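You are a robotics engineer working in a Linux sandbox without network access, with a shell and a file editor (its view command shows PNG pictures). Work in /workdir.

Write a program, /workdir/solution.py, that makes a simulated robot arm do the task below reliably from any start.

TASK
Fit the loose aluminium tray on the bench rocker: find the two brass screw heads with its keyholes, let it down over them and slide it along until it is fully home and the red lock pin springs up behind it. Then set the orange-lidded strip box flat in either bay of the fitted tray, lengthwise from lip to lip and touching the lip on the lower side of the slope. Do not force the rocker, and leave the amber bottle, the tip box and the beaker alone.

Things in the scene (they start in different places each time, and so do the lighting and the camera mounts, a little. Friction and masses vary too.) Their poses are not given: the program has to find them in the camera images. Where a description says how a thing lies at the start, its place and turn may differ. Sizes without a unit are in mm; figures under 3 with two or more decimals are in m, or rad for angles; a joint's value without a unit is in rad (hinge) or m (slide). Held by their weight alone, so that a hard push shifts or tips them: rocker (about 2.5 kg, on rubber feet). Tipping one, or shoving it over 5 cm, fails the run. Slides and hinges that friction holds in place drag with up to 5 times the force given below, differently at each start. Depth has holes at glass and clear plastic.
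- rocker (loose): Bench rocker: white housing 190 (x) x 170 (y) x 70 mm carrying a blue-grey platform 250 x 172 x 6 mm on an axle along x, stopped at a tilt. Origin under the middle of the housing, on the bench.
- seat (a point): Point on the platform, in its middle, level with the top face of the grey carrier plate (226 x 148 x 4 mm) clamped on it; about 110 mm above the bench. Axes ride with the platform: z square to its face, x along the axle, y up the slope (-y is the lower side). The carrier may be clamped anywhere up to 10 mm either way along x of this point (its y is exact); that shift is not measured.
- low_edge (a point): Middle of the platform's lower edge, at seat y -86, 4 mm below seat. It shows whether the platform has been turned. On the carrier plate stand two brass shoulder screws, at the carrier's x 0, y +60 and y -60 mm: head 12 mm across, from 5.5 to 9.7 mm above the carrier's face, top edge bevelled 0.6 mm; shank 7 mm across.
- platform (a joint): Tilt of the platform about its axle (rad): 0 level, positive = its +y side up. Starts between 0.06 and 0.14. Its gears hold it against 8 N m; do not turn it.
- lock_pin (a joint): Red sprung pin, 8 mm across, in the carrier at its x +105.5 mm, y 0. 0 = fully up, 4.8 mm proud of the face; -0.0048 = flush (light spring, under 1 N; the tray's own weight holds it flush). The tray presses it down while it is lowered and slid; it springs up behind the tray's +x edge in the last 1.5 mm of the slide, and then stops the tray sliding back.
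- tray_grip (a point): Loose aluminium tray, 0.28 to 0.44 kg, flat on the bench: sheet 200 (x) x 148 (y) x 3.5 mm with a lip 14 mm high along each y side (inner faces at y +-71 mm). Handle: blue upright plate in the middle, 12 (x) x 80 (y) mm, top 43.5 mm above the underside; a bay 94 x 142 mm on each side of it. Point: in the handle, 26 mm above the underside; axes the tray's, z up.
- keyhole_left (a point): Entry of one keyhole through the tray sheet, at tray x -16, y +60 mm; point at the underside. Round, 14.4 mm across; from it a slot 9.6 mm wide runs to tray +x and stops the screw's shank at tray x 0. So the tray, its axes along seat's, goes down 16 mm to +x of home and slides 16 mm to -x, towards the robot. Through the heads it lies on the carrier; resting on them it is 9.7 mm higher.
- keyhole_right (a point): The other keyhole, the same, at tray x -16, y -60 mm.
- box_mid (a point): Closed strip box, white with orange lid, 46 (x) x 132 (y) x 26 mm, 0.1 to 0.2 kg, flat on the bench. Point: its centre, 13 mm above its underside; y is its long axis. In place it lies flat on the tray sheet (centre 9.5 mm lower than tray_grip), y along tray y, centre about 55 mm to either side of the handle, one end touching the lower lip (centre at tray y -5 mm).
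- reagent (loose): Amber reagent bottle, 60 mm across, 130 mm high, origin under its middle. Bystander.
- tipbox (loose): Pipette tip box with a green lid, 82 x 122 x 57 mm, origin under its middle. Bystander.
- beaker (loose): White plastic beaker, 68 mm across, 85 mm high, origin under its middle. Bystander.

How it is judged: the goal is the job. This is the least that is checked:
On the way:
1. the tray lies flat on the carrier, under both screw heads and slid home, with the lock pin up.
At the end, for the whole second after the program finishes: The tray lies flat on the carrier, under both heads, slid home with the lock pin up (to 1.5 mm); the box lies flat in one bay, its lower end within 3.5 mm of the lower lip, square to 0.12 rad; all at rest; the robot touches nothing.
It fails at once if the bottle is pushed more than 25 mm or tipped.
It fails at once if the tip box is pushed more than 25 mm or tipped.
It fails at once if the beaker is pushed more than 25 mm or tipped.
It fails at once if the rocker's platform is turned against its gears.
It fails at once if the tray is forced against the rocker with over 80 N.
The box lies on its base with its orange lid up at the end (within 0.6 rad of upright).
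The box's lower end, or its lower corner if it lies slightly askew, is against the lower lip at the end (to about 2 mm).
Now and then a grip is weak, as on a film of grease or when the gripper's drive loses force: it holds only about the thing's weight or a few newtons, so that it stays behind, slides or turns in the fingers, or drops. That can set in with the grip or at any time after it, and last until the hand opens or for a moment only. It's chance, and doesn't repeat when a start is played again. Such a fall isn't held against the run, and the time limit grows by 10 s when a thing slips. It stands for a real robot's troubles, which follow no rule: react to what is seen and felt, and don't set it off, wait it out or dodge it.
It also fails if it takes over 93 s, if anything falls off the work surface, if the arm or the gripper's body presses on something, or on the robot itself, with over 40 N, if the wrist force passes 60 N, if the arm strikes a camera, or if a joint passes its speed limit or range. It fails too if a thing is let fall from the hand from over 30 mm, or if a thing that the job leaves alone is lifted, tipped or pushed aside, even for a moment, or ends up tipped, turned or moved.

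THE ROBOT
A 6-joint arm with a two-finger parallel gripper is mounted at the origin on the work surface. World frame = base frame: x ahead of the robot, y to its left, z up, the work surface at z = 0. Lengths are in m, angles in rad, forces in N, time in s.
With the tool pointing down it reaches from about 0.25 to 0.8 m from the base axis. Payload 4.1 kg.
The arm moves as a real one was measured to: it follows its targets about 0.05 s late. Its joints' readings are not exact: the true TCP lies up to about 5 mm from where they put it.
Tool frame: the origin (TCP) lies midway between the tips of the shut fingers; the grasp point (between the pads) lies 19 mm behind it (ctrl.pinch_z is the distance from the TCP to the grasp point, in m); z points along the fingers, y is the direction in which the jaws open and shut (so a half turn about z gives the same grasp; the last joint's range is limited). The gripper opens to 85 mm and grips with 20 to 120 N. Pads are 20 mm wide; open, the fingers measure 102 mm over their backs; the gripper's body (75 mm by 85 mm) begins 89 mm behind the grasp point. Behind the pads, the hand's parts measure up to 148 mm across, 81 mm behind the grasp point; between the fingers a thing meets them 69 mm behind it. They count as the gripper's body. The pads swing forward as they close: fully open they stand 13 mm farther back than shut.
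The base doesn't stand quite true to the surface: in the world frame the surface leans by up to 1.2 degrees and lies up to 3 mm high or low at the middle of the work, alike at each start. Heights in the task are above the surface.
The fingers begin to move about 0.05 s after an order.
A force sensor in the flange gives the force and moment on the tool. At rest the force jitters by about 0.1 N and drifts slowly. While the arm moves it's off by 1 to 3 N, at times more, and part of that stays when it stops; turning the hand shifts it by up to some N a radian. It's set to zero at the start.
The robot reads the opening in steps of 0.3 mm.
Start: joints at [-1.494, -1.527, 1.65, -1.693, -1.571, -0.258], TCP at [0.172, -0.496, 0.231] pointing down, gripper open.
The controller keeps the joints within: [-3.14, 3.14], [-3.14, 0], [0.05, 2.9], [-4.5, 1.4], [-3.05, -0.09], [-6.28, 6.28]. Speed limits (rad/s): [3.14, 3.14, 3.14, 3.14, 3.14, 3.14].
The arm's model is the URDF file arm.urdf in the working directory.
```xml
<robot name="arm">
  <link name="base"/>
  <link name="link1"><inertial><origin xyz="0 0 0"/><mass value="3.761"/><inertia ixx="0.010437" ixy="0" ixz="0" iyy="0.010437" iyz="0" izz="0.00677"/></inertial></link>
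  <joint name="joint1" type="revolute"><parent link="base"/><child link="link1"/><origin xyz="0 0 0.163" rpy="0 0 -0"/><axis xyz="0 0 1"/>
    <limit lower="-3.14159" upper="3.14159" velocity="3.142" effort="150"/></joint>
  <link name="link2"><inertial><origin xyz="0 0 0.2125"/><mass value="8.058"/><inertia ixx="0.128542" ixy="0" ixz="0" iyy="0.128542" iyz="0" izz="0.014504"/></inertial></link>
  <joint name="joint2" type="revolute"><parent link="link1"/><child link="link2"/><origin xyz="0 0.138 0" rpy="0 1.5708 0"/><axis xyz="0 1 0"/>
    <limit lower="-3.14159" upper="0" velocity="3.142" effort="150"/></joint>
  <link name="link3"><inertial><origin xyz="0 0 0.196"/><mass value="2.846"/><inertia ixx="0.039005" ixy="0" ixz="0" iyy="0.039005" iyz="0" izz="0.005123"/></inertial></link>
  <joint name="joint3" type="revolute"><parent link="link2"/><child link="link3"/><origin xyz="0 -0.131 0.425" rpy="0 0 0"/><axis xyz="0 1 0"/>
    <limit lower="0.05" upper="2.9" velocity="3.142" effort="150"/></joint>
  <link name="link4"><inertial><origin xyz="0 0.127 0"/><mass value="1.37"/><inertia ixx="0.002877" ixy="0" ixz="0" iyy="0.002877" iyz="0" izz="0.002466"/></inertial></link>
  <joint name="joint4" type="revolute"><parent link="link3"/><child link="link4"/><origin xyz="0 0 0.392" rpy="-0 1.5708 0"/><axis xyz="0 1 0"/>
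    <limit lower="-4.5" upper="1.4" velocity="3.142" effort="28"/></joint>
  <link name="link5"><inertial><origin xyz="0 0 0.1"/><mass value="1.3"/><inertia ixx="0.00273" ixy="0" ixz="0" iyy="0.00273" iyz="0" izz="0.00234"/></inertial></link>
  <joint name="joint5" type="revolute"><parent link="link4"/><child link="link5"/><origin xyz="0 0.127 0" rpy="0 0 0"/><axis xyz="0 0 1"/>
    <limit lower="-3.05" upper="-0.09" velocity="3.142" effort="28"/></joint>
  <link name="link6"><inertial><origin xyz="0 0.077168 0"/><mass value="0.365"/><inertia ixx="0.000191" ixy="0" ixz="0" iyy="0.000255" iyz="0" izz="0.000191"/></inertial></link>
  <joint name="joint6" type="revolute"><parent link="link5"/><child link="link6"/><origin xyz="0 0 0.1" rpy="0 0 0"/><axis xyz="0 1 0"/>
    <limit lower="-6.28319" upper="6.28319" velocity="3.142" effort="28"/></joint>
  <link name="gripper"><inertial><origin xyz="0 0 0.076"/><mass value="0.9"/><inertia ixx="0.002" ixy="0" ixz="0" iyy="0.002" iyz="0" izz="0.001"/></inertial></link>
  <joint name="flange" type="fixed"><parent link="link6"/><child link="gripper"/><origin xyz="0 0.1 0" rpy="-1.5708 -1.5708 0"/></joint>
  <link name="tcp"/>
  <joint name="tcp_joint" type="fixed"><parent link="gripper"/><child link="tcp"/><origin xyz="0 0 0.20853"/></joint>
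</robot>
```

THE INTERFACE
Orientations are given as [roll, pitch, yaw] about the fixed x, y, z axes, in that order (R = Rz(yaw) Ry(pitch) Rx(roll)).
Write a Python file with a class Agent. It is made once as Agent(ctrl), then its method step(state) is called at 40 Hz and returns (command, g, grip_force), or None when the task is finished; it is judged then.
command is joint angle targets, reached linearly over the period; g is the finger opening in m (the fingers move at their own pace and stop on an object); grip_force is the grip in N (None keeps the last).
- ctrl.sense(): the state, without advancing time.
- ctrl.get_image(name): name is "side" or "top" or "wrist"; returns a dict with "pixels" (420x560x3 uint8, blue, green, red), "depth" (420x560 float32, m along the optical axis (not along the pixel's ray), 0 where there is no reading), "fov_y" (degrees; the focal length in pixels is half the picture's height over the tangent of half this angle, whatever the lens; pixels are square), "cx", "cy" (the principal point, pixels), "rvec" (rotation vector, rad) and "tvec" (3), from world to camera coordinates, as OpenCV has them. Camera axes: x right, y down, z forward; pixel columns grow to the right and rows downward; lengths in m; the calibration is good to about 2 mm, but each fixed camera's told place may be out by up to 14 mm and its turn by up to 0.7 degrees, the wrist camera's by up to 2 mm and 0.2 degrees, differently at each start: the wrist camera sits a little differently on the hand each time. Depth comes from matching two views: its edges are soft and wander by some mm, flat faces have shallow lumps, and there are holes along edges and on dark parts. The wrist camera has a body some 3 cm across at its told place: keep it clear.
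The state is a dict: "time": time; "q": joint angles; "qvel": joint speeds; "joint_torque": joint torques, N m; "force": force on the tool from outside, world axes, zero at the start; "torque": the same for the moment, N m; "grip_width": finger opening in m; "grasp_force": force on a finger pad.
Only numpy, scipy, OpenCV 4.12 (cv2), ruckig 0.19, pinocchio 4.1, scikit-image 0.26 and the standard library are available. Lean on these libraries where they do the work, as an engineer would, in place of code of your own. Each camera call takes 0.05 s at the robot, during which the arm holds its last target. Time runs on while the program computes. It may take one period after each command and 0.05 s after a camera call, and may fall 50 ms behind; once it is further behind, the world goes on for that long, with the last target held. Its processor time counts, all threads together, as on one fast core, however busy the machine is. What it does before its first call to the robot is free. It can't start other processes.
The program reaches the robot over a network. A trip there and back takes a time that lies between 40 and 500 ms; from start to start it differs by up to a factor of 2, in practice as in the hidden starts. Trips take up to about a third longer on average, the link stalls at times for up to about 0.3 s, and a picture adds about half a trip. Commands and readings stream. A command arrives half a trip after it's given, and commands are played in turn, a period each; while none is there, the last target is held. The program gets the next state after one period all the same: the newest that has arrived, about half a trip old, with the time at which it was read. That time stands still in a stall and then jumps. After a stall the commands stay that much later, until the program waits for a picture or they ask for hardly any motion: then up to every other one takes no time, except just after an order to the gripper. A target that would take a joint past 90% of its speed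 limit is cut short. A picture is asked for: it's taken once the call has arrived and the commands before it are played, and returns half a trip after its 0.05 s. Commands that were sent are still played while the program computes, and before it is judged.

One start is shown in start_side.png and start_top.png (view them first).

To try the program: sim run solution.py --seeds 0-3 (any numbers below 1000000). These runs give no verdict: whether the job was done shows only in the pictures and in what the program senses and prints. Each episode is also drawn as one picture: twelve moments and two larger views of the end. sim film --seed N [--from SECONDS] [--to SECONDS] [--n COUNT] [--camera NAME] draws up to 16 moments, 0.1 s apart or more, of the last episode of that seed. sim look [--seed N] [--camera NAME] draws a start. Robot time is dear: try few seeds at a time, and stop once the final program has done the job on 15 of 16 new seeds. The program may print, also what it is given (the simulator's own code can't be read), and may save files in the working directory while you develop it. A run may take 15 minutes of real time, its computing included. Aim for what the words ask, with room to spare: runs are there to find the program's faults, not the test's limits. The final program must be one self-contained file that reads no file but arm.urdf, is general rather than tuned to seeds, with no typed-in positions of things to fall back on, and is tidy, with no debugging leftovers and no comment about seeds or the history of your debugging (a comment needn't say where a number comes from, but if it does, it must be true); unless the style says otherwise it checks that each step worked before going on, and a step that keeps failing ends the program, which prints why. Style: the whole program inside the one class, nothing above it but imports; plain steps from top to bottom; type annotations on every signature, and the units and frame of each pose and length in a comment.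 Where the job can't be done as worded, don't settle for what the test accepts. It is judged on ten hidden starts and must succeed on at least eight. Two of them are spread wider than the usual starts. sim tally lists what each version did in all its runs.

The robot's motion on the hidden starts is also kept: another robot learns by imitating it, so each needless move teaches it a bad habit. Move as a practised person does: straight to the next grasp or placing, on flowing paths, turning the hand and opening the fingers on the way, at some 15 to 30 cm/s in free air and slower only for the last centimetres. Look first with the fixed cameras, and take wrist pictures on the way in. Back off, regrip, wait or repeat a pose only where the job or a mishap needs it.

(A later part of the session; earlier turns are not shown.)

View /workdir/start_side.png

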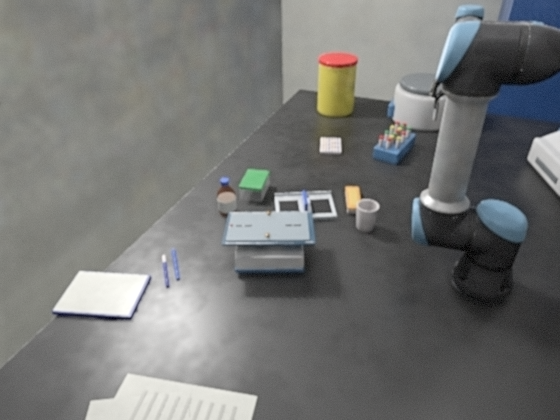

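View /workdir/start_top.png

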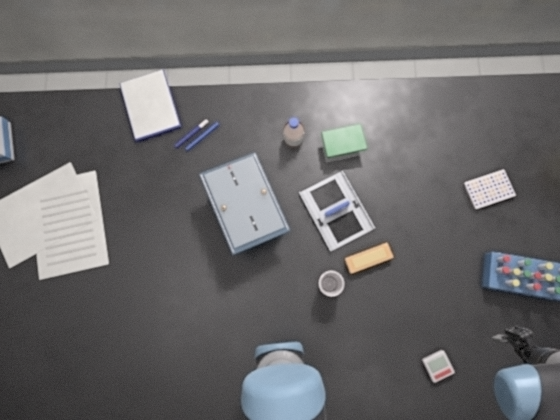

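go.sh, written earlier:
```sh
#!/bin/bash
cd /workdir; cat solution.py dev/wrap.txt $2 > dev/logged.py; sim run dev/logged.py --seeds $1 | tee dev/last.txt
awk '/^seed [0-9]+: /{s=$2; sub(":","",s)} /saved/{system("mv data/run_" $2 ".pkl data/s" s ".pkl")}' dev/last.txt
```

```bash
cd /workdir && md5sum solution.py && cat -n solution.py | sed -n 1,380p
```

```bash
cd /workdir && cat -n solution.py | sed -n 380,760p
```

```bash
cd /workdir/dev && ls && cat ed.py go.sh wrap2.txt t8.py stress.py fo.py
```

```text
3e57e5adb70ed7901b896a79985ae461  solution.py
     1	from collections.abc import Callable, Generator, Iterator, Sequence
     2	from types import SimpleNamespace
     3	from typing import Any
     4	
     5	import cv2
     6	import numpy as np
     7	import pinocchio as pin
     8	from numpy.linalg import inv, norm
     9	from ruckig import InputParameter, Ruckig, Trajectory
    10	from scipy import ndimage
    11	from scipy.spatial.transform import Rotation, Slerp
    12	
    13	
    14	class Agent:
    15	    """Fits the tray on the rocker, then sets the strip box in the tray.
    16	
    17	    Units are m, rad, N and s throughout. A pose is a 4x4 matrix. Poses, points and directions
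    18	    are in the world frame unless a comment names another one:
    19	      carrier  origin on the carrier's face midway between the screws, y up the slope, z out of the face
    20	      tray     origin in the middle of the underside, axes as in the task
    21	      box      origin in the middle of the underside, y along the box, z towards the lid
    22	      tool     origin at the TCP, z along the fingers, the wrist camera on the +x side
    23	    The job is a generator: each bare `yield` sends the present targets and lets one period pass.
    24	    """
    25	
    26	    Array = np.ndarray
    27	    Thing = SimpleNamespace  # see describe_tray
    28	    View = SimpleNamespace  # see look
    29	    Steps = Generator[None, None, Any]
    30	
    31	    class Setback(Exception):
    32	        """A step went wrong in a way that a fresh look and grasp can put right."""
    33	
    34	    class Failure(Exception):
    35	        """The job cannot go on."""
    36	
    37	    PERIOD = 0.025  # s
    38	    TRIES = 6  # at any one step
    39	    SPEED = 0.28  # m/s of the TCP in free air
    40	    JOINT_SPEED = 2.2  # rad/s at most
    41	    GRIP = 30.0  # N
    42	    BUMP = 28.0  # N at the wrist that stops any move if it lasts over two readings
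    43	    LOOK_HEIGHT = 0.105  # m from a thing's underside up to the TCP, for the picture before a grasp
    44	    TRAVEL_HEIGHT = 0.078  # m from the carrier's origin up to the TCP, between bench and rocker
    45	    SKIM = 0.0003  # m left under a thing as it slides, so that the stiff arm does not press it down
    46	
    47	    KEYHOLE_X = 0.016  # m along carrier x from home to where the tray goes down
    48	    SHEET_Z = 0.0035  # m, tray frame: top of the sheet
    49	    LIP_Y = -0.071  # m, tray frame: inner face of the lower lip
    50	    BAY_X = 0.055  # m, tray frame: middle of a bay, either side
    51	    PIN_TOP = (0.1055, 0.0, 0.0048)  # m, carrier frame: top of the lock pin when it is up
    52	
    53	    # Turn of the tool in a thing's frame: fingers down, jaws along x, camera over the -y side.
    54	    TOOL_DOWN = np.array([[0.0, -1, 0, 0], [-1, 0, 0, 0], [0, 0, -1, 0], [0, 0, 0, 1]])
    55	    HALF_TURN = np.diag([-1.0, -1, 1, 1])  # about z
    56	    # Weights of blue, green and red that bring out an edge.
    57	    BRIGHT = (1 / 3, 1 / 3, 1 / 3)
    58	    WARM = (-1.0, 0.0, 1.0)
    59	    MATCH = 0.6  # share of a thing's visible edges that must agree with a pose
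    60	
    61	    state: dict[str, Any]  # the newest reading
    62	    q: Array  # rad, joint targets
    63	    opening: float  # m, finger target
    64	    parked: Array  # TCP pose that leaves the top camera a clear view
    65	    lost_at: Array  # TCP pose at the last reading before a move ended or went wrong
    66	    bench: Array  # pose of the bench's surface, z out of it
    67	    obstacles: Array  # points on the things that stand tall on the bench
    68	    top_correction: Array | None = None  # pose: world as the top camera has it -> as the arm has it
    69	
    70	    def __init__(self, ctrl: Any) -> None:
    71	        cv2.setNumThreads(1)
    72	        self.ctrl = ctrl
    73	        self.arm = pin.buildModelFromUrdf("arm.urdf")
    74	        self.arm_data = self.arm.createData()
    75	        self.tcp_frame = self.arm.getFrameId("tcp")
    76	        # The lowest and the highest angle (rad) that the controller allows each joint.
    77	        self.joint_range = np.array([[-3.14, -3.14, 0.05, -4.5, -3.05, -6.28], [3.14, 0, 2.9, 1.4, -0.09, 6.28]])
    78	        self.tray, self.carrier, self.box = self.describe_tray(), self.describe_carrier(), self.describe_box()
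    79	        self.steps = self.job()
    80	
    81	    def step(self, state: dict[str, Any]) -> tuple[Array, float, float] | None:
    82	        self.state = state
    83	        try:
    84	            next(self.steps)
    85	        except StopIteration:
    86	            print("Done: the tray is home and the box lies against its lower lip.")
    87	            return None
    88	        except self.Failure as reason:
    89	            print(f"Stopped: {reason}.")
    90	            return None
    91	        return self.q, self.opening, self.GRIP
    92	
    93	    # ------------------------------------------------------------------ the job
    94	
    95	    def job(self) -> Steps:
    96	        self.q = np.array(self.state["q"])
    97	        self.opening = self.tray.opening
    98	        self.parked = self.forward(self.q)
    99	        self.survey()
   100	        yield from self.handle(self.tray, self.fit_tray)
   101	        yield from self.handle(self.box, self.load_box)
   102	
   103	    def survey(self) -> None:
   104	        """Find everything roughly with the top camera."""
   105	        for _ in range(self.TRIES):
   106	            view = self.look("top")
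   107	            self.bench = self.find_bench(view)
   108	            for thing in (self.carrier, self.tray, self.box):
   109	                thing.pose = thing.find(view)
   110	            missing = [thing.name for thing in (self.carrier, self.tray, self.box) if thing.pose is None]
   111	            if not missing:
   112	                break
   113	        else:
   114	            raise self.Failure(f"the top camera does not show the {' or the '.join(missing)}")
   115	        for thing in (self.tray, self.box):
   116	            thing.pose = self.frame(thing.pose[:3, 3], thing.pose[:3, 1], self.bench[:3, 2])
   117	        self.tray.pose = self.orient_by_keyholes(view, self.tray.pose)
   118	        self.box.pose = self.orient_like(self.box.pose, self.carrier.pose)
   119	        self.obstacles = view.cloud[self.heights(view) > 0.045]
   120	
   121	    def handle(self, thing: Thing, work: Callable[[], Steps]) -> Steps:
   122	        """Grasp the thing and do the work on it; after a setback, find it again and start over."""
   123	        for attempt in range(self.TRIES):
   124	            try:
   125	                yield from (self.search(thing) if attempt else self.approach(thing))
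   126	                yield from self.grasp(thing)
   127	                yield from work()
   128	                return
   129	            except self.Setback as setback:
   130	                print(f"Setback at {self.state['time']:.1f} s: {setback}.")
   131	        raise self.Failure(f"the {thing.name} is not in place after {self.TRIES} tries")
   132	
   133	    def fit_tray(self) -> Steps:
   134	        # Poses of the tray in the carrier frame. It hovers a little uphill, so that the lower screw shows past it,
   135	        # and high enough for the fingertips to clear its handle should it drop on the screws.
   136	        home = self.shift(0, 0, 0)
   137	        entry = self.shift(self.KEYHOLE_X, 0, 0)
   138	        hover = self.shift(self.KEYHOLE_X + 0.004, 0.024, 0.045)
   139	        yield from self.place(self.tray, self.carrier, hover, entry, home, self.tray_is_home)
   140	        yield from self.release(self.box.opening)
   141	
   142	    def load_box(self) -> Steps:
   143	        # Poses of the box in the tray frame, in the nearer bay.
   144	        bay = np.copysign(self.BAY_X, (inv(self.tray.pose) @ self.box.pose)[0, 3])
   145	        home = self.shift(bay, self.LIP_Y + self.box.half[1], self.SHEET_Z)
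   146	        entry = self.shift(0, 0.004, 0) @ home
   147	        hover = self.shift(0, 0, 0.037) @ entry
   148	        yield from self.place(self.box, self.tray, hover, entry, home, self.box_is_home)
   149	        yield from self.release(self.box.opening)
   150	        yield from self.move(self.forward(self.q) @ self.shift(0, 0, -0.06))
   151	        view = self.look("wrist")
   152	        seen = self.track(view, self.box, self.box.pose) and self.track(view, self.tray, self.tray.pose, self.box)
   153	        if not (seen and self.box_is_home(view, slack=0.0005)):
   154	            raise self.Setback("the box did not stay against the lip")
   155	
   156	    def tray_is_home(self, view: View) -> bool:
   157	        """Whether the tray lies flat at the end of its slots with the lock pin up behind it."""
   158	        tray = inv(self.carrier.pose) @ self.tray.pose  # carrier frame
   159	        flat = np.abs(self.corners(self.tray, tray)[:, 2]).max() < 0.003
   160	        x, y, z = self.PIN_TOP
   161	        spots = self.apply(self.carrier.pose, self.patch((x - 0.002, x + 0.002), (y - 0.002, y + 0.002), z, 0.001))
   162	        blue, green, red = np.median(self.sample(view, view.light, spots), axis=0)
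   163	        rise = self.apply(inv(self.carrier.pose), self.sample(view, view.cloud, spots))[:, 2]  # m, carrier z
   164	        pin_up = red > 1.4 * max(blue, green) and np.sum(rise > z / 2) > np.sum(rise < z / 2)
   165	        return bool(flat and tray[0, 3] < 0.0005 and pin_up)
   166	
   167	    def box_is_home(self, view: View, slack: float = 0.0) -> bool:
   168	        """Whether the box lies flat and square in a bay, against the lower lip; slack (m) widens that gap."""
   169	        box = inv(self.tray.pose) @ self.box.pose  # tray frame
   170	        corners = self.corners(self.box, box)
   171	        flat = np.abs(corners[:, 2] - self.SHEET_Z).max() < 0.002
   172	        in_bay = abs(abs(box[0, 3]) - self.BAY_X) < 0.012 and abs(box[0, 1]) < 0.04
   173	        return bool(flat and in_bay and corners[:, 1].min() - self.LIP_Y < 0.0004 + slack)
   174	
   175	    # ------------------------------------------------------------------ taking and placing
   176	
   177	    def approach(self, thing: Thing) -> Steps:
   178	        """Go to above the thing and measure its pose with the wrist camera."""
   179	        self.opening = thing.opening
   180	        if not (yield from self.travel(thing.pose @ self.shift(0, 0, self.LOOK_HEIGHT) @ self.TOOL_DOWN)):
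   181	            raise self.Setback(f"the hand bumped into something on the way to the {thing.name}")
   182	        found = thing.find(self.look("wrist"))
   183	        if found is None:
   184	            raise self.Setback(f"the wrist camera does not show the {thing.name}")
   185	        found = self.orient_like(found, thing.pose)
   186	        if self.top_correction is None:
   187	            self.correct_survey(found @ inv(thing.pose))
   188	        thing.pose = found
   189	
   190	    def correct_survey(self, correction: Array) -> None:
   191	        """Carry the top camera's error, as found on the tray (a pose), over to all else that it saw."""
   192	        self.top_correction = correction
   193	        self.bench = correction @ self.bench
   194	        self.obstacles = self.apply(correction, self.obstacles)
   195	        for thing in (self.carrier, self.box):
   196	            thing.pose = correction @ thing.pose
   197	
   198	    def search(self, thing: Thing) -> Steps:
   199	        """Let go and find the thing again: from above where the hand lost it, else with the top camera."""
   200	        yield from self.release(thing.opening)
   201	        hand = self.lost_at @ inv(self.TOOL_DOWN)  # pose at the TCP, turned as the thing was in the fingers
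   202	        target = self.forward(self.q)  # TCP pose
   203	        by_rocker = norm((hand - self.carrier.pose)[:2, 3]) < 0.22
   204	        height = max(target[2, 3], (self.carrier.pose if by_rocker else self.bench)[2, 3] + self.LOOK_HEIGHT)  # m
   205	        lookout = self.frame(np.r_[hand[:2, 3], height], hand[:3, 1], self.bench[:3, 2])
   206	        via = target[:3, 3] - (height - target[2, 3]) * target[:3, 2]
   207	        yield from self.move(lookout @ self.TOOL_DOWN, via=[via], steady=(0.04, 0.0))
   208	        for camera, retreat in (("wrist", False), ("top", False), ("top", True)):
   209	            if retreat:
   210	                yield from self.travel(self.parked)
   211	            found = thing.find(self.look(camera))
   212	            if found is not None:
   213	                thing.pose = self.orient_like(found, lookout)
   214	                if camera == "top" or self.top_correction is None:
   215	                    yield from self.approach(thing)
   216	                return
   217	        raise self.Failure(f"no camera shows the {thing.name} the right way up")
   218	
   219	    def grasp(self, thing: Thing) -> Steps:
   220	        """Go down to the thing and close the fingers on it."""
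   221	        if np.arccos(min(thing.pose[2, 2], 1.0)) > 0.8:
   222	            raise self.Failure(f"the {thing.name} leans too steeply to be grasped")
   223	        thing.grasp = self.shift(0, self.roomiest_spot(thing), thing.tcp_z) @ self.TOOL_DOWN
   224	        goal = thing.pose @ thing.grasp  # TCP pose
   225	        drop = -(inv(goal) @ self.forward(self.q))[2, 3]  # m along tool z
   226	        via = self.apply(goal, np.array([0, 0, -max(0.065, drop - 0.04)]))
   227	        if not (yield from self.move(goal, via=[via], steady=(0.0, 0.04))):
   228	            raise self.Setback(f"the hand bumped into something above the {thing.name}")
   229	        self.opening = 0.0
   230	        gripped = yield from self.wait(lambda: self.state["grasp_force"] > 0.7 * self.GRIP, 1.2)
   231	        if not (gripped and self.holds(thing) and self.state["grip_width"] < thing.width + 0.004):
   232	            raise self.Setback(f"the fingers have no firm hold of the {thing.name}")
   233	
   234	    def roomiest_spot(self, thing: Thing) -> float:
   235	        """Where along the thing's y (m) to grasp, so that the hand keeps clear of tall neighbours."""
   236	        x, y, z = self.apply(inv(thing.pose), self.obstacles).T  # m, thing's frame
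   237	        spread = np.where(z > 0.095, 0.028, 0.0)  # m by which the hand, that high up, is wider than the fingers
   238	        beside = (z > 0.045) & (np.abs(y - thing.tcp_ys[:, None]) < 0.02 + spread)
   239	        room = np.where(beside, np.abs(x) - spread, np.inf).min(axis=1, initial=0.06)
   240	        return float(thing.tcp_ys[np.argmax(room - 0.15 * np.abs(thing.tcp_ys))])
   241	
   242	    def holds(self, thing: Thing) -> bool:
   243	        return self.state["grip_width"] > thing.width - 0.007
   244	
   245	    def release(self, opening: float) -> Steps:
   246	        """Open the fingers to `opening` (m), and wait until they have let go."""
   247	        self.opening = opening
   248	        free = min(self.state["grip_width"] + 0.005, opening - 0.002)  # m
   249	        if not (yield from self.wait(lambda: self.state["grip_width"] > free, 2.0)):
   250	            raise self.Failure("the fingers do not open")
   251	
   252	    def place(self, thing: Thing, base: Thing, hover: Array, entry: Array, home: Array,
   253	              is_home: Callable[[View], bool]) -> Steps:
   254	        """Carry the held thing to `hover`, let it down at `entry` and slide it to `home`.
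   255	
   256	        These are its poses in the base's frame. Each wrist picture shows both the thing and the base,
   257	        and what it shows decides the next move.
   258	        """
   259	        forwards = self.unit(home[:3, 3] - entry[:3, 3])  # base's frame
   260	        slides = 0
   261	        for _ in range(10):
   262	            away = norm((self.forward(self.q) @ inv(thing.grasp) - base.pose @ hover)[:3, 3])  # m
   263	            if away > 0.07:
   264	                yield from self.travel(base.pose @ hover @ thing.grasp, held=thing)
   265	                continue
   266	            view = self.look("wrist")
   267	            self.check_held(thing)
   268	            if not self.track(view, thing, view.tcp @ inv(thing.grasp)):
   269	                continue
   270	            thing.grasp = inv(thing.pose) @ view.tcp
   271	            if not self.track(view, base, base.pose, thing):
   272	                aside = self.shift(*-0.02 * forwards[:2], 0.01) @ hover  # base's frame; shows more of the base
   273	                yield from self.lift(thing, base, aside)
   274	                continue
   275	            if is_home(view):
   276	                return
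   277	            off = inv(base.pose @ entry) @ thing.pose  # the thing's pose in the frame it has at the entry
   278	            gaps = self.corners(thing, off)[:, 2]  # m under its corners
   279	            square = Rotation.from_matrix(off[:3, :3]).magnitude() < 0.06
   280	            down = square and gaps.max() < 0.003 and abs(np.cross(forwards, off[:3, 3])[2]) < 0.006
   281	            poised = square and gaps.min() > 0.02 and norm((entry @ off - hover)[:2, 3]) < 0.012
   282	            if down and slides >= 2:
   283	                raise self.Setback(f"the {thing.name} does not slide home")
   284	            if not (down or poised):
   285	                yield from self.lift(thing, base, hover)
   286	                continue
   287	            if poised and not (yield from self.let_down(thing, base, entry)):
   288	                continue
   289	            slides += 1
   290	            yield from self.slide(thing, base, self.shift(*thing.overtravel * forwards) @ home)
   291	        raise self.Failure(f"the {thing.name} could not be lined up with the {base.name}")
   292	
   293	    def let_down(self, thing: Thing, base: Thing, entry: Array) -> Steps:
   294	        """Line the held thing up and lower it to `entry` (base's frame); False if it meets something early."""
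   295	        goal = base.pose @ self.shift(0, 0, self.SKIM) @ entry @ thing.grasp  # TCP pose
   296	        via = goal[:3, 3] + 0.033 * base.pose[:3, 2]
   297	        return (yield from self.move(
   298	            goal, via=[via], steady=(0.0, 0.014), held=thing, creep=thing.creep, feel=(7.0, 0.003)))
   299	
   300	    def slide(self, thing: Thing, base: Thing, end: Array) -> Steps:
   301	        """Push the held thing gently along the base towards the pose `end` (base's frame)."""
   302	        goal = base.pose @ self.shift(0, 0, self.SKIM) @ end @ thing.grasp  # TCP pose
   303	        yield from self.move(goal, speed=0.018, held=thing, feel=(8.0, 0.005))
   304	
   305	    def lift(self, thing: Thing, base: Thing, above: Array) -> Steps:
   306	        """Raise the held thing straight off the base, then bring it to the pose `above` (base's frame)."""
   307	        lowest = self.corners(thing, inv(base.pose @ above) @ thing.pose)[:, 2].min()  # m
   308	        via = self.forward(self.q)[:3, 3] + max(0.0, -lowest) * base.pose[:3, 2]
   309	        yield from self.move(base.pose @ above @ thing.grasp, via=[via], speed=0.06, held=thing)
   310	
   311	    def check_held(self, thing: Thing) -> None:
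   312	        if not self.holds(thing):
   313	            raise self.Setback(f"the {thing.name} slipped out of the fingers")
   314	
   315	    # ------------------------------------------------------------------ moving
   316	
   317	    def travel(self, goal: Array, held: Thing | None = None) -> Steps:
   318	        """Go to a TCP pose in one arc: back along the fingers, across above the rocker, in along the fingers."""
   319	        start = self.forward(self.q)
   320	        height = self.carrier.pose[2, 3] + self.TRAVEL_HEIGHT  # m, world z
   321	        rise, fall = (max(0.0, height - pose[2, 3]) / -pose[2, 2] for pose in (start, goal))  # m along tool z
   322	        via = [self.apply(pose, np.array([0, 0, -leg])) for pose, leg in ((start, rise), (goal, fall)) if leg > 0.005]
   323	        return (yield from self.move(goal, via=via, steady=(max(0.0, rise - 0.06), max(0.0, fall - 0.06)), held=held))
   324	
   325	    def move(self, goal: Array, via: Sequence[Array] = (), speed: float = SPEED,
   326	             steady: tuple[float, float] = (0.0, 0.0), held: Thing | None = None,
   327	             creep: float = 0.0, feel: tuple[float, float] | None = None) -> Steps:
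   328	        """Move the TCP to the pose `goal`, rounding the points `via`; False if a contact stopped it.
   329	
   330	        speed   m/s at most
   331	        steady  m at the start and at the end of the path that are taken straight, without turning the hand
   332	        held    a thing whose loss stops the move and is a setback
   333	        creep   m at the end of the path to take slowly
   334	        feel    the force (N) against the path's end that stops the move, and how far (m) the target may
   335	                lead the late readings: within `creep` if that is given, else all the way
   336	        """
   337	        poses = self.plan_path(goal, via, speed, steady, creep)
   338	        joints = [self.q]
   339	        for pose in poses[1:]:
   340	            joints.append(self.inverse(pose, joints[-1]))
   341	        joints = np.array(joints)
   342	        index = np.arange(len(joints))
   343	        pace = self.JOINT_SPEED * self.PERIOD / (np.abs(np.diff(joints, axis=0)).max(axis=1) + 1e-9)
   344	        to_go = norm(poses[:, :3, 3] - goal[:3, 3], axis=1)  # m
   345	        backwards = self.unit((via[-1] if via else poses[0, :3, 3]) - goal[:3, 3])
   346	        rest = self.state["force"]
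   347	        bump = max(self.BUMP, norm(rest) + 5)
   348	        progress, brake, pressed, stopped = 0.0, 1.0, 0, False
   349	        while progress < index[-1] and brake > 0:
   350	            tcp = self.forward(self.state["q"])
   351	            rate = min(1.0, pace[int(progress)])
   352	            if not stopped:
   353	                self.lost_at = tcp
   354	                pressed = pressed + 1 if norm(self.state["force"]) > bump else 0
   355	                stopped = pressed > 2 or (held is not None and not self.holds(held))
   356	            if feel and (creep == 0 or to_go[int(progress)] < creep):
   357	                force, lead = feel
   358	                if (self.state["force"] - rest) @ backwards > force:
   359	                    yield from self.move(tcp)
   360	                    return False
   361	                ahead = min(norm(tcp[:3, 3] - goal[:3, 3]), creep or np.inf) - to_go[int(progress)]
   362	                rate *= np.clip(3 * (1 - ahead / lead), 0.05, 1)
   363	            if stopped:
   364	                stride = norm(poses[int(progress) + 1, :3, 3] - poses[int(progress), :3, 3])  # m per period
   365	                brake = max(0.0, brake - 2.0 * self.PERIOD**2 / (stride + 1e-9))  # at 2 m/s^2
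   366	            progress += rate * brake
   367	            self.q = np.array([np.interp(progress, index, angles) for angles in joints.T])
   368	            yield
   369	        if held is not None:
   370	            self.check_held(held)
   371	        return not stopped
   372	
   373	    def plan_path(self, goal: Array, via: Sequence[Array], speed: float, steady: tuple[float, float],
   374	                  creep: float) -> Array:
   375	        """TCP poses, a period apart, from the present target to `goal`; the arguments are those of move."""
   376	        start = self.forward(self.q)
   377	        corners = [start[:3, 3], *via, goal[:3, 3]]
   378	        points, u = [corners[0]], np.linspace(0, 1, 60)[:, None]
   379	        for i, corner in enumerate(via, start=1):
   380	            back, on = points[-1] - corner, corners[i + 1] - corner
```

```text
   380	            back, on = points[-1] - corner, corners[i + 1] - corner
   381	            a = corner + self.unit(back) * np.clip(norm(back) - (steady[0] if i == 1 else 0), 0, 0.08)
   382	            b = corner + self.unit(on) * np.clip(norm(on) - (steady[1] if i == len(via) else norm(on) / 2), 0, 0.08)
   383	            points.extend((1 - u) ** 2 * a + 2 * u * (1 - u) * corner + u**2 * b)
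   384	        points = np.array([*points, corners[-1]])
   385	        along = np.r_[0, np.cumsum(norm(np.diff(points, axis=0), axis=1) + 1e-7)]  # m
   386	        turns = Rotation.from_matrix([start[:3, :3], goal[:3, :3]])
   387	        first, last = min(steady[0], 0.4 * along[-1]), max(along[-1] - steady[1], 0.5 * along[-1])
   388	        # A move that is mostly a turn is timed as if it were longer: 0.25 m for each radian.
   389	        stretch = max(1.0, 0.25 * (turns[0].inv() * turns[1]).magnitude() / (last - first))
   390	        run = self.plan_timing(stretch * along[-1], speed, stretch * creep) / stretch
   391	        share = np.clip((run - first) / (last - first), 0, 1)
   392	        poses = np.tile(np.eye(4), (len(run), 1, 1))
   393	        poses[:, :3, :3] = Slerp([0, 1], turns)(share**2 * (3 - 2 * share)).as_matrix()
   394	        poses[:, :3, 3] = np.column_stack([np.interp(run, along, axis) for axis in points.T])
   395	        return poses
   396	
   397	    def plan_timing(self, length: float, speed: float, creep: float) -> Array:
   398	        """Distance covered (m) at each period, jerk-limited: up to `speed` (m/s), slowly for the last `creep` (m)."""
   399	        slow = min(speed, 0.012)  # m/s
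   400	        legs = [(length - creep, slow, speed), (length, 0.0, slow)] if creep else [(length, 0.0, speed)]
   401	        request, run, time = InputParameter(1), [], 0.0
   402	        request.max_acceleration, request.max_jerk = [0.8], [4.0]
   403	        for end, end_speed, top_speed in legs:
   404	            request.target_position, request.target_velocity, request.max_velocity = [end], [end_speed], [top_speed]
   405	            leg = Trajectory(1)
   406	            Ruckig(1).calculate(request, leg)
   407	            while time <= leg.duration:
   408	                run.append(leg.at_time(time)[0][0])
   409	                time += self.PERIOD
   410	            time -= leg.duration
   411	            request.current_position, request.current_velocity = [end], [end_speed]
   412	        return np.array([*run, length])
   413	
   414	    def wait(self, until: Callable[[], bool], timeout: float) -> Steps:
   415	        """Hold still until the condition is met; False if that takes over `timeout` (s)."""
   416	        for _ in range(round(timeout / self.PERIOD)):
   417	            if until():
   418	                return True
   419	            yield
   420	        return False
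   421	
   422	    def forward(self, q: Array) -> Array:
   423	        """TCP pose at the joint angles q (rad)."""
   424	        pin.framesForwardKinematics(self.arm, self.arm_data, np.asarray(q))
   425	        return self.arm_data.oMf[self.tcp_frame].homogeneous.copy()
   426	
   427	    def inverse(self, goal: Array, q: Array) -> Array:
   428	        """Joint angles (rad) near q that put the TCP at the pose `goal`."""
   429	        for _ in range(12):
   430	            error = pin.log6(inv(self.forward(q)) @ goal).vector
   431	            if norm(error) < 1e-5 and np.all((self.joint_range[0] < q) & (q < self.joint_range[1])):
   432	                return q
   433	            q = q + np.linalg.solve(pin.computeFrameJacobian(self.arm, self.arm_data, q, self.tcp_frame), error)
   434	        raise self.Failure(f"the point {goal[:3, 3].round(3)} m is out of reach")
   435	
   436	    # ------------------------------------------------------------------ finding things
   437	
   438	    def look(self, camera: str) -> View:
   439	        """Take a picture and prepare it for measuring."""
   440	        picture = self.ctrl.get_image(camera)
   441	        self.state = self.ctrl.sense()
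   442	        to_camera = self.shift(*picture["tvec"])  # pose: world -> camera
   443	        to_camera[:3, :3] = Rotation.from_rotvec(picture["rvec"]).as_matrix()
   444	        if camera == "top" and self.top_correction is not None:
   445	            to_camera = to_camera @ inv(self.top_correction)
   446	        turn, eye = inv(to_camera)[:3, :3], inv(to_camera)[:3, 3]  # the camera's pose
   447	        depth = picture["depth"]
   448	        focal = depth.shape[0] / 2 / np.tan(np.radians(picture["fov_y"]) / 2)
   449	        lens = np.array([[focal, 0, picture["cx"]], [0, focal, picture["cy"]], [0, 0, 1]])
   450	        row, column = np.indices(depth.shape, dtype=np.float32)
   451	        z = np.where(depth > 0, depth, np.nan)
   452	        grey = np.median(picture["pixels"][::4, ::4], axis=(0, 1)) + 1  # most of any picture is colourless
   453	        colours = picture["pixels"] * (grey.mean() / grey).astype(np.float32)
   454	        colours /= np.percentile(colours[::4, ::4], 99)  # 1 at the brightest parts
   455	        return SimpleNamespace(
   456	            eye=eye,  # point
   457	            focal=focal,  # pixels
   458	            projection=lens @ to_camera[:3],  # world -> pixel times depth
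   459	            tcp=self.forward(self.state["q"]),  # pose
   460	            cloud=cv2.transform(np.dstack([column * z, row * z, z]), np.c_[turn @ inv(lens), eye]),  # points
   461	            nearest=cv2.erode(np.nan_to_num(z, nan=9.0), np.ones((5, 5), np.uint8)),  # m, least depth round a pixel
   462	            light=colours**2,  # roughly linear
   463	            hsv=cv2.cvtColor(colours, cv2.COLOR_BGR2HSV),  # hue in degrees
   464	        )
   465	
   466	    def find_bench(self, view: View) -> Array:
   467	        """Pose of the bench's surface."""
   468	        points = view.cloud[::3, ::3].reshape(-1, 3)
   469	        near = (np.abs(points[:, 2]) < 0.04) & (points[:, 0] > 0.2) & (norm(points, axis=1) < 0.8)
   470	        middle, normal = self.plane(points[near], 0.004)
   471	        return self.frame(middle, np.array([0, 1, 0]), normal)
   472	
   473	    def find_carrier(self, view: View) -> Array | None:
   474	        """Pose of the carrier: on the large flat face at the height of the rocker's platform."""
   475	        height = self.heights(view)
   476	        for points in self.blobs(view, (height > 0.085) & (height < 0.135), 0.02):
   477	            middle, normal = self.plane(points, 0.004)
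   478	            pose, size = self.rectangle(points[np.abs((points - middle) @ normal) < 0.008], normal)
   479	            uphill = pose[:3, 0] * np.sign(pose[:3, 0] @ self.bench[:3, 2])
   480	            pose, score = self.fit(view, self.carrier, self.frame(pose[:3, 3], uphill, normal), 0.016)
   481	            if np.abs(size - (0.172, 0.25)).max() < 0.03 and score > 0.3:
   482	                return pose
   483	        return None
   484	
   485	    def find_tray(self, view: View) -> Array | None:
   486	        """Pose of the tray, but for a half turn: on the flat face round a blue handle."""
   487	        for blue in self.colour_masks(view, (212, 260), 0.02):
   488	            for points in self.blobs(view, blue, 0.0002):
   489	                middle = np.median(points, axis=0)
   490	                around = view.cloud[::2, ::2][~blue[::2, ::2]]
   491	                around = around[norm(around - middle, axis=1) < 0.075]
   492	                if len(around) < 100 or np.percentile(norm(points - middle, axis=1), 90) > 0.055:
   493	                    continue
   494	                sheet, normal = self.plane(around, 0.003)
   495	                pose, _ = self.rectangle(points, normal)
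   496	                pose = pose @ self.shift(0, 0, (sheet - pose[:3, 3]) @ normal - self.SHEET_Z)
   497	                pose, score = self.fit(view, self.tray, pose, 0.014)
   498	                if score >= self.MATCH:
   499	                    return pose
   500	        return None
   501	
   502	    def find_box(self, view: View) -> Array | None:
   503	        """Pose of the box, but for a half turn: from its lid's edges or, if glare hides those, its lid's size."""
   504	        rough = None
   505	        for orange in self.colour_masks(view, (12, 66), 0.012):
   506	            for points in self.blobs(view, orange, 0.002):
   507	                middle, normal = self.plane(points, 0.002)
   508	                lid, size = self.rectangle(points[np.abs((points - middle) @ normal) < 0.006], normal)
   509	                guess = lid @ self.shift(0, 0, -self.box.top)
   510	                pose, score = self.fit(view, self.box, guess, 0.01)
   511	                if score >= self.MATCH:
   512	                    return pose
   513	                if rough is None and np.abs(size / 2 - self.box.half).max() < 0.005:
   514	                    rough = guess
   515	        return rough
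   516	
   517	    def orient_by_keyholes(self, view: View, pose: Array) -> Array:
   518	        """The tray's pose or that pose half turned, whichever puts the keyholes' entries where the bench shows."""
   519	        # Tray frame: the two entries, then their mirror images on the sheet.
   520	        spots = np.array([[(side * self.KEYHOLE_X, y, self.SHEET_Z) for y in (-0.06, 0.06)] for side in (-1, 1)])
   521	        entries, mirrored = self.sample(view, view.light, self.apply(pose, spots)).sum(axis=(1, 2))
   522	        return pose if entries < mirrored else pose @ self.HALF_TURN
   523	
   524	    def orient_like(self, pose: Array, other: Array) -> Array:
   525	        """The pose or that pose half turned, whichever has its y nearer to the other's."""
   526	        return pose if pose[:3, 1] @ other[:3, 1] > 0 else pose @ self.HALF_TURN
   527	
   528	    def track(self, view: View, thing: Thing, guess: Array, cover: Thing | None = None) -> bool:
   529	        """Measure the pose of a thing near the pose `guess`, partly under `cover`; False if it is not there."""
   530	        pose, score = self.fit(view, thing, guess, 0.007, cover)
   531	        if score < self.MATCH:
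   532	            if cover is None:
   533	                # It may have sagged or tipped in the fingers: start from the plane of its face.
   534	                points = self.sample(view, view.cloud, self.apply(guess, thing.faces))
   535	                points = points[np.abs(self.apply(inv(guess), points)[:, 2] - thing.top) < 0.045]
   536	                if len(points) < 50:
   537	                    return False
   538	                middle, normal = self.plane(points, 0.002)
   539	                guess = self.frame(guess[:3, 3], guess[:3, 1], normal)
   540	                guess = guess @ self.shift(0, 0, (middle - guess[:3, 3]) @ normal - thing.top)
   541	            pose, score = self.fit(view, thing, guess, 0.02, cover)
   542	        if score < self.MATCH:
   543	            return False
   544	        thing.pose = pose
   545	        return True
   546	
   547	    def fit(self, view: View, thing: Thing, pose: Array, reach: float,
   548	            cover: Thing | None = None) -> tuple[Array, float]:
   549	        """Refine a pose, at first up to `reach` (m) out, by matching edges to the colours and faces to the depth.
   550	
   551	        Also gives the share of the visible edge spots that agree, for the worse of the thing's x and y.
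   552	        """
   553	        pixel = norm(pose[:3, 3] - view.eye) / view.focal  # m across a pixel at the thing
   554	        # What shows round a cover that lies on the thing tells too little of its tilt, so that is kept.
   555	        covered = cover is not None and (inv(pose) @ cover.pose)[2, 3] < 0.015
   556	        damping = np.diag([100, 100, 100, 5000, 5000, 10] if covered else [100, 100, 100, 10, 10, 10])
   557	        for reach in np.geomspace(max(reach, 2.5 * pixel), 2.5 * pixel, 4):
   558	            spots, across, visible, found = self.match_edges(view, thing, pose, reach, pixel, cover)
   559	            faces, up = self.apply(pose, thing.faces), pose[:3, 2]
   560	            seen = self.sample(view, view.cloud, faces)
   561	            rise = (seen - faces) @ up
   562	            level = np.abs(rise) < reach + 0.001
   563	            level &= self.unhidden(view, seen, 7 * pixel) & self.uncovered(view, faces, cover)
   564	            # Each match asks one point of the thing to move into a plane; damping holds the rest still.
   565	            arms = np.vstack([spots[found], faces[level]]) - pose[:3, 3]
   566	            normals = np.vstack([across[found], np.tile(up, (level.sum(), 1))])
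   567	            gaps = np.r_[np.sum(across * (view.eye - spots), axis=1)[found], rise[level]]
   568	            weights = np.r_[np.full(found.sum(), 2.0), np.full(level.sum(), 0.7)] / pixel
   569	            rows = np.hstack([normals, np.cross(arms, normals)]) * weights[:, None]
   570	            change = np.zeros(6)  # shift (m) and rotation vector (rad)
   571	            for scale in np.geomspace(2 * reach / pixel, 1, 8):
   572	                trusted = rows.T / (1 + ((rows @ change - gaps * weights) / scale) ** 2)
   573	                change = np.linalg.solve(trusted @ rows + damping**2, trusted @ (gaps * weights))
   574	            pose = self.frame(pose[:3, 3] + change[:3], *Rotation.from_rotvec(change[3:]).apply(pose[:3, 1:3].T))
   575	        agree = found.copy()
   576	        agree[found] = np.abs(rows @ change / weights - gaps)[:found.sum()] < max(1.5 * pixel, 0.0014)
   577	        sides = [np.abs(thing.edges[:, 3 + axis]) > 0.7 for axis in (0, 1)]
   578	        return pose, min(np.sum(agree & side) / max(np.sum(visible & side), 12) for side in sides)
   579	
   580	    def match_edges(self, view: View, thing: Thing, pose: Array, reach: float, pixel: float,
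   581	                    cover: Thing | None) -> tuple[Array, Array, Array, Array]:
   582	        """Search up to `reach` (m) across each edge spot, in steps of half a `pixel` (m).
   583	
   584	        Gives the spots, the normals of the planes through the eye in which their edges were seen,
   585	        which spots are in view, and for which an edge was found.
   586	        """
   587	        spots, fading = self.apply(pose, thing.edges[:, :3]), thing.edges[:, 3:6] @ pose[:3, :3].T
   588	        facing = np.sum(fading * (view.eye - spots), axis=1) > 0
   589	        spots = spots - thing.skirt * facing[:, None] * pose[:3, 2]
   590	        offsets = np.arange(-reach - pixel, reach + 1.01 * pixel, pixel / 2)
   591	        probes = spots[:, None] + offsets[:, None] * fading[:, None]
   592	        light = self.sample(view, view.light, probes, cv2.INTER_CUBIC)
   593	        profile = np.einsum("nkc,nc->nk", light, thing.edges[:, 6:]).clip(min=0)
   594	        drop = np.nan_to_num(-ndimage.gaussian_filter1d(profile, 1.5, axis=1, order=1, mode="nearest"))
   595	        clear = self.unhidden(view, probes, 0.009 + reach + thing.skirt) & self.uncovered(view, probes, cover)
   596	        drop[~clear] = 0
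   597	        best = 1 + drop[:, 1:-1].argmax(axis=1)
   598	        left, peak, right = (drop[np.arange(len(best)), best + i] for i in (-1, 0, 1))
   599	        strong = peak > max(0.003, 0.2 * np.percentile(peak[peak > 0], 75)) if peak.max() > 0 else False
   600	        found = strong & (peak >= np.maximum(left, right)) & (np.minimum(left, right) > 0)
   601	        offset = offsets[best] + pixel / 4 * (left - right) / np.minimum(left - 2 * peak + right, -1e-9)
   602	        sight = spots + offset[:, None] * fading - view.eye
   603	        across = self.unit(np.cross(sight, np.cross(fading, pose[:3, 2])))
   604	        return spots, across, clear[:, len(offsets) // 2] | found, found
   605	
   606	    def sample(self, view: View, image: Array, points: Array, method: int = cv2.INTER_NEAREST) -> Array:
   607	        """Values of one of a view's images where the points show; NaN outside the picture."""
   608	        pixels = self.apply(view.projection, points).reshape(len(points), -1, 3)
   609	        where = (pixels[..., :2] / pixels[..., 2:]).astype(np.float32)
   610	        values = cv2.remap(image, where, None, method, borderValue=(np.nan,) * 3)
   611	        return values.reshape(points.shape[:-1] + image.shape[2:])
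   612	
   613	    def unhidden(self, view: View, points: Array, margin: float) -> Array:
   614	        """Which points have nothing over `margin` (m) in front of them in the depth picture."""
   615	        return self.sample(view, view.nearest, points) > self.apply(view.projection, points)[..., 2] - margin
   616	
   617	    def uncovered(self, view: View, points: Array, cover: Thing | None) -> Array:
   618	        """Which points are seen past the outline of `cover`, with 2 mm to spare."""
   619	        clear = np.ones(points.shape[:-1], bool)
   620	        if cover is not None:
   621	            eye, points = (self.apply(inv(cover.pose), p) for p in (view.eye, points))  # cover's frame
   622	            for z in (0.0, cover.top):
   623	                hit = eye[:2] + (points - eye)[..., :2] * (z - eye[2]) / (points - eye)[..., 2:]
   624	                clear &= (np.abs(hit) > np.add(cover.half, 0.002)).any(axis=-1)
   625	        return clear
   626	
   627	    def heights(self, view: View) -> Array:
   628	        """Height (m) of each pixel above the bench; NaN outside the arm's reach."""
   629	        x, y = view.cloud[..., 0], view.cloud[..., 1]
   630	        radius = np.hypot(x, y)
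   631	        height = (view.cloud - self.bench[:3, 3]) @ self.bench[:3, 2]
   632	        return np.where((x > 0) & (radius > 0.22) & (radius < 0.9), height, np.nan)
   633	
   634	    def colour_masks(self, view: View, hues: tuple[int, int], above: float) -> Iterator[Array]:
   635	        """Pixels between these hues (degrees) more than `above` (m) over the bench, at several least saturations."""
   636	        hue, saturation, value = cv2.split(view.hsv)
   637	        mask = (hue > hues[0]) & (hue < hues[1]) & (value > 0.18) & (self.heights(view) > above)
   638	        return (mask & (saturation > least) for least in (0.21, 0.35, 0.13, 0.06))
   639	
   640	    def blobs(self, view: View, mask: Array, area: float) -> Iterator[Array]:
   641	        """The points of each of a mask's largest patches that cover over `area` (m^2)."""
   642	        labels, _ = ndimage.label(mask)
   643	        for label in 1 + np.argsort(-np.bincount(labels.ravel())[1:])[:8]:
   644	            points = view.cloud[labels == label].astype(float)
   645	            if len(points) > 10 and len(points) * (norm(points[0] - view.eye) / view.focal) ** 2 > area:
   646	                yield points
   647	
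   648	    # ------------------------------------------------------------------ what the things look like
   649	
   650	    def describe_tray(self) -> Thing:
   651	        """The tray, known by the dark mats in its bays. Lengths in m, in the thing's own frame."""
   652	        bays = (-self.BAY_X, self.BAY_X)
   653	        return SimpleNamespace(
   654	            name="tray",
   655	            find=self.find_tray,
   656	            pose=None,
   657	            grasp=None,  # pose of the tool in the thing's frame
   658	            edges=np.vstack([self.outline(x, (0.0347, 0.0447), 0.0037, -1, self.BRIGHT) for x in bays]),
   659	            faces=np.vstack([self.patch((x - 0.03, x + 0.035), (-0.06, 0.06), 0.0036, 0.005) for x in bays]),
   660	            half=(0.1, 0.074),  # half its size along x and y
   661	            top=self.SHEET_Z,  # z of the face that the cameras see
   662	            skirt=0.0,  # how far the face's colour runs down its sides
   663	            width=0.012,  # between the fingers
   664	            opening=0.034,  # of the fingers before the grasp
   665	            tcp_ys=np.zeros(1),  # each y that the TCP may have at the grasp
   666	            tcp_z=0.012,  # z of the TCP at the grasp
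   667	            creep=0.011,  # last part of its way down, taken by feel
   668	            overtravel=0.002,  # how far its slide aims past the stop, taken up by the give of the arm
   669	        )
   670	
   671	    def describe_box(self) -> Thing:
   672	        """The box, known by its lid, whose rounded rim looks a little small. Fields as for the tray."""
   673	        return SimpleNamespace(
   674	            name="box", find=self.find_box, pose=None, grasp=None,
   675	            edges=self.outline(0, (0.0226, 0.0656), 0.026, 1, self.WARM),
   676	            faces=self.patch((-0.018, 0.018), (-0.06, 0.06), 0.026, 0.004),
   677	            half=(0.023, 0.066), top=0.026, skirt=0.005,
   678	            width=0.046, opening=0.06, tcp_ys=np.linspace(-0.04, 0.04, 9), tcp_z=0.005, creep=0.003, overtravel=0.0035,
   679	        )
   680	
   681	    def describe_carrier(self) -> Thing:
   682	        """The carrier: its rim, slots and screw heads, and the white lines on the platform. Fields as for the tray."""
   683	        edges = [self.outline(0, (0.1128, 0.0738), 0, 1, self.BRIGHT)]
   684	        faces = [self.patch((-0.11, 0.11), (-0.068, 0.068), 0, 0.004)]
   685	        angle = np.linspace(0, 2 * np.pi, 24, endpoint=False)
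   686	        ring = np.column_stack([np.cos(angle), np.sin(angle), 0 * angle])
   687	        for side in (-1, 1):
   688	            edges.append(self.outline(side * 0.07, (0.0222, 0.0043), 0, -1, self.BRIGHT))
   689	            edges.append(np.hstack([(0, side * 0.06, 0.009) + 0.006 * ring, ring, np.tile(self.WARM, (len(ring), 1))]))
   690	            for fading in (-1, 1):
   691	                y = side * 0.0812 + fading * 0.0013
   692	                edges.append(self.edge((-0.1, y, -0.004), (0.1, y, -0.004), (0, fading), self.BRIGHT))
   693	            faces.append(self.patch((-0.11, 0.11), (side * 0.08, side * 0.08), -0.004, 0.001))
   694	        return SimpleNamespace(
   695	            name="carrier", find=self.find_carrier, pose=None,
   696	            edges=np.vstack(edges), faces=np.vstack(faces), skirt=0.0,
   697	        )
   698	
   699	    def outline(self, x: float, half: tuple[float, float], z: float, sign: int, colour: Sequence[float]) -> Array:
   700	        """Edges of a rectangle about (x, 0, z), in m; its colour fades outwards (sign 1) or inwards (-1)."""
   701	        a, b = half
   702	        edges = []
   703	        for side in (-1, 1):
   704	            along_y = (x + side * a, 0.003 - b, z), (x + side * a, b - 0.003, z)
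   705	            along_x = (x + 0.003 - a, side * b, z), (x + a - 0.003, side * b, z)
   706	            edges += [self.edge(*along_y, (side * sign, 0), colour), self.edge(*along_x, (0, side * sign), colour)]
   707	        return np.vstack(edges)
   708	
   709	    @staticmethod
   710	    def edge(start: Sequence[float], end: Sequence[float], fading: tuple[int, int], colour: Sequence[float]) -> Array:
   711	        """Spots along an edge; a row is the point (m, thing's frame), the way its colour fades, and that colour."""
   712	        count = max(3, int(norm(np.subtract(end, start)) / 0.003))
   713	        return np.hstack([np.linspace(start, end, count), np.tile([*fading, 0, *colour], (count, 1))])
   714	
   715	    @staticmethod
   716	    def patch(xs: tuple[float, float], ys: tuple[float, float], z: float, pitch: float) -> Array:
   717	        """A level grid of points (m, thing's frame) between the given bounds."""
   718	        x, y = np.meshgrid(np.arange(xs[0], xs[1] + 1e-6, pitch), np.arange(ys[0], ys[1] + 1e-6, pitch))
   719	        return np.column_stack([x.ravel(), y.ravel(), np.full(x.size, z)])
   720	
   721	    # ------------------------------------------------------------------ geometry (m, in the arguments' frame)
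   722	
   723	    def corners(self, thing: Thing, pose: Array) -> Array:
   724	        """The corners of a thing's underside when it has this pose."""
   725	        return self.apply(pose, np.array([(x, y, 0) for x in (-1, 1) for y in (-1, 1)]) * (*thing.half, 0))
   726	
   727	    def rectangle(self, points: Array, normal: Array) -> tuple[Array, Array]:
   728	        """Pose (y along it) and size of the least rectangle round the points, seen along the normal."""
   729	        axes = self.frame(np.zeros(3), np.array([0, 1, 0]), normal)[:3, :3]
   730	        local = points @ axes
   731	        corners = cv2.boxPoints(cv2.minAreaRect(local[:, :2].astype(np.float32))).astype(float)
   732	        short, long = sorted((corners[1] - corners[0], corners[2] - corners[1]), key=norm)
   733	        middle = axes @ np.r_[corners.mean(axis=0), np.median(local[:, 2])]
   734	        return self.frame(middle, axes @ np.r_[long, 0], normal), norm([short, long], axis=1)
   735	
   736	    @staticmethod
   737	    def plane(points: Array, tolerance: float) -> tuple[Array, Array]:
   738	        """A point on, and the upward normal of, the plane that most points lie within `tolerance` of."""
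   739	        near = points
   740	        for limit in tolerance * np.array([4, 2, 1.5, 1, 1]):
   741	            middle = near.mean(axis=0, dtype=float)
   742	            normal = np.linalg.eigh(np.cov(near.T))[1][:, 0]
   743	            gap = np.abs((points - middle) @ normal)
   744	            near = points[gap <= max(limit, np.median(gap))]
   745	        return middle, np.copysign(1, normal[2]) * normal
   746	
   747	    def frame(self, origin: Array, y: Array, z: Array) -> Array:
   748	        """The pose with this origin and z axis whose y axis is nearest to y."""
   749	        x = self.unit(np.cross(y, z))
   750	        pose = self.shift(*origin)
   751	        pose[:3, :3] = np.column_stack([x, np.cross(z, x), z])
   752	        return pose
   753	
   754	    @staticmethod
   755	    def shift(x: float, y: float, z: float) -> Array:
   756	        pose = np.eye(4)
   757	        pose[:3, 3] = x, y, z
   758	        return pose
   759	
   760	    @staticmethod
```

```text
by.py
cal1.py
cal2.py
cal3.py
ed.py
ex1.py
fo.py
go.sh
grab.py
inj.txt
last.txt
logged.py
pics.py
sp.py
stress.py
t1.py
t2.py
t3.py
t4.py
t5.py
t6.py
t7.py
t8.py
tr.py
u.py
v0.py
w3.txt
wide.py
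wrap.txt
wrap2.txt
def edit(pairs,path='/workdir/solution.py'):
    s=open(path).read()
    for a,b in pairs:
        assert s.count(a)==1,(s.count(a),a)
        s=s.replace(a,b)
    open(path,'w').write(s)
#!/bin/bash
cd /workdir; cat solution.py dev/wrap.txt $2 > dev/logged.py; sim run dev/logged.py --seeds $1 | tee dev/last.txt
awk '/^seed [0-9]+: /{s=$2; sub(":","",s)} /saved/{system("mv data/run_" $2 ".pkl data/s" s ".pkl")}' dev/last.txt
_B2 = Agent
def _pp(T): return '%7.2f %7.2f %7.2f |%6.1f %6.1f %6.1f'%(*(T[:3,3]*1e3),*(Rotation.from_matrix(T[:3,:3]).as_euler('xyz')*1e3))
class Agent(_B2):
    def fit(s,*a,**k):
        r=super().fit(*a,**k); s._sc=getattr(s,'_sc',[])+[a[1].name[0]+'%.2f'%r[1]]; return r
    def _say(s,t): print('%5.1f'%s.state['time'],t,' '.join(s._sc)); s._sc=[]
    def tray_is_home(s,v):
        r=super().tray_is_home(v); s._say('tray '+_pp(inv(s.carrier.pose)@s.tray.pose)+' hand '+_pp(s.tray.grasp@s.TOOL_DOWN)[:32]+' '+str(r)); return r
    def box_is_home(s,v,slack=0.):
        r=super().box_is_home(v,slack); s._say('box  '+_pp(inv(s.tray.pose)@s.box.pose)+' hand '+_pp(s.box.grasp@s.TOOL_DOWN)[:32]+' '+str(r)); return r
from u import *
import glob
a=agent(); O=[]
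for f in sorted(glob.glob('data/s[0-9]*.pkl')):
    pics,log=load(f); a.ctrl.im=pics[0]; a.top_correction=None; a.survey(); t=a.orient_like(a.find_tray(view(a,pics[1])),a.tray.pose); a.correct_survey(t@inv(a.tray.pose)); c0=None; n=0; out=''
    for im in pics[2:]:
        if im['name']!='wrist' or not .005<im['st']['grip_width']<.02: continue
        v=view(a,im)
        if not(a.track(v,a.tray,v.tcp@inv(a.shift(0,0,.011)@a.TOOL_DOWN)) and a.track(v,a.carrier,a.carrier.pose,a.tray)): continue
        rel=inv(a.carrier.pose)@a.tray.pose
        if rel[2,3]>.02: c0=a.carrier.pose
        if abs(rel[0,3])<.003 and n<3:
            n+=1; sp=a.apply(a.carrier.pose,a.patch((.1035,.1075),(-.002,.002),.0048,.001)); L=a.sample(v,v.light,sp); h=a.apply(inv(a.carrier.pose),a.sample(v,v.cloud,sp))[:,2]
            print(f,a.tray_is_home(v),'x %.2f'%(rel[0,3]*1e3),np.median(L,0).round(2),'red share %.2f'%np.mean(L[:,2]>1.4*L[:,:2].max(1)),'h %.1f'%(np.nanmedian(h)*1e3),'nan',np.isnan(h).sum(),'moved',pp(inv(c0)@a.carrier.pose)[:27])
            if f=='data/s215.pkl' or n==1 and len(O)<6:
                c=a.apply(v.projection,sp[12]); u_,w=(c[:2]/c[2]).astype(int); O.append(cv2.resize(im['pixels'][w-25:w+25,u_-25:u_+25],None,fx=6,fy=6,interpolation=cv2.INTER_CUBIC))
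    if c0 is not None and f!='data/s11.pkl':
        v=view(a,[p for p in pics if p['name']=='wrist'][-1]); a.track(v,a.tray,a.tray.pose); a.track(v,a.carrier,a.carrier.pose,a.tray); print('      end shift',pp(inv(c0)@a.carrier.pose))
cv2.imwrite('pics/m.png',grid(O,5))
from u import *
import glob
a=agent(); rng=np.random.default_rng(0)
V=dict(plain=(1,(1,1,1),0),dark=(.4,(1,1,1),3),bright=(1.35,(1,1,1),0),warm=(1,(.85,1,1.12),2),cool=(1,(1.12,1,.88),2),noisy=(.7,(1,1,1),6))
def mod(im,k):
    g,c,n=V[k]; d=dict(im); d['pixels']=np.clip(im['pixels']*g*np.array(c)+rng.normal(0,n+1e-9,im['pixels'].shape),0,255).astype('u1'); return d
def diff(A,B): D=inv(A)@B; return np.linalg.norm(D[:3,3])*1e3,Rot.from_matrix(D[:3,:3]).magnitude()*1e3
tops={f:load(f)['top'] for f in glob.glob('data/start*.pkl')}; runs={f:load(f)[0] for f in glob.glob('data/s[0-9]*.pkl')}; tops.update({f:p[0] for f,p in runs.items()})
W={k:np.zeros((3,2)) for k in V}
for f,im in tops.items():
    for k in V:
        a.ctrl.im=mod(im,k); a.top_correction=None
        try: a.survey()
        except a.Failure as e: print(f,k,e); continue
        r=[t.pose for t in (a.carrier,a.tray,a.box)]
        if k=='plain':
            ref=r
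            if a.tray.pose[0,0]<.5 or a.carrier.pose[0,0]<.5: print('odd',f)
        r[2]=a.orient_like(r[2],ref[2]); W[k]=np.maximum(W[k],[diff(x,y) for x,y in zip(ref,r)])
print(len(tops),'top'); [print(k,w.round(1).ravel()) for k,w in W.items()]
W={k:np.zeros((4,2)) for k in V}; n=0
for f,pics in runs.items():
    w=[p for p in pics if p['name']=='wrist']
    F=f
    if len(w)!=7 or f in('data/s0.pkl','data/s2.pkl'): continue
    n+=1
    for k in V:
        try:
            a.ctrl.im=pics[0]; a.top_correction=None; a.survey(); look=lambda i: view(a,mod(w[i],k))
            t=a.orient_like(a.find_tray(look(0)),a.tray.pose); a.correct_survey(t@inv(a.tray.pose)); r=[]
            for i in (1,2):
                v=look(i); assert a.track(v,a.tray,v.tcp@inv(a.shift(0,0,.012)@a.TOOL_DOWN)) and a.track(v,a.carrier,a.carrier.pose,a.tray); r.append(inv(a.carrier.pose)@a.tray.pose)
            assert a.tray_is_home(v); b=a.find_box(look(3)); assert b is not None
            for i in (4,5,6):
                v=look(i); assert a.track(v,a.box,v.tcp@inv(a.shift(0,0,.005)@a.TOOL_DOWN) if i<6 else a.box.pose) and a.track(v,a.tray,a.tray.pose,a.box)
                if i!=5: r.append(inv(a.tray.pose)@a.box.pose)
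                if i>4: assert a.box_is_home(v,.0005*(i-5)),pp(inv(a.tray.pose)@a.box.pose)
        except Exception as e:
            import traceback; print(f,k,repr(e),traceback.extract_tb(e.__traceback__)[0].lineno); continue
        if k=='plain': ref=r
        D=np.array([diff(x,y) for x,y in zip(ref,r)]); W[k]=np.maximum(W[k],D)
        if D[:,0].max()>1.3: print(f,k,D[:,0].round(1),pp(r[2]),pp(r[3]))
print(n,'wrist'); [print(k,w.round(1).ravel()) for k,w in W.items()]
from u import *
for sd in sys.argv[1:]:
    pics,log=load(f'data/s{sd}.pkl'); out=''
    for a,b in zip(pics[1:],pics[2:]):
        g=log[a['i']-1][0]['grip_width']
        if log[a['i']-1][2]!=0 or log[b['i']-1][2]!=0: continue
        R=fk(b['q'])[:3,:3]@np.array([[0,-1,0],[-1,0,0],[0,0,-1]]); F=np.array([R.T@(s['force']-a['st']['force']) for s,_,_ in log[a['i']+1:b['i']]]); e=R.T@(b['st']['force']-a['st']['force'])
        out+=' | %s maxz %.1f maxlat %.1f end %s'%('tray' if g<.02 else 'box',F[:,2].max(),np.hypot(F[:,0],F[:,1]).max(),e.round(1))
    print(sd,out)
```

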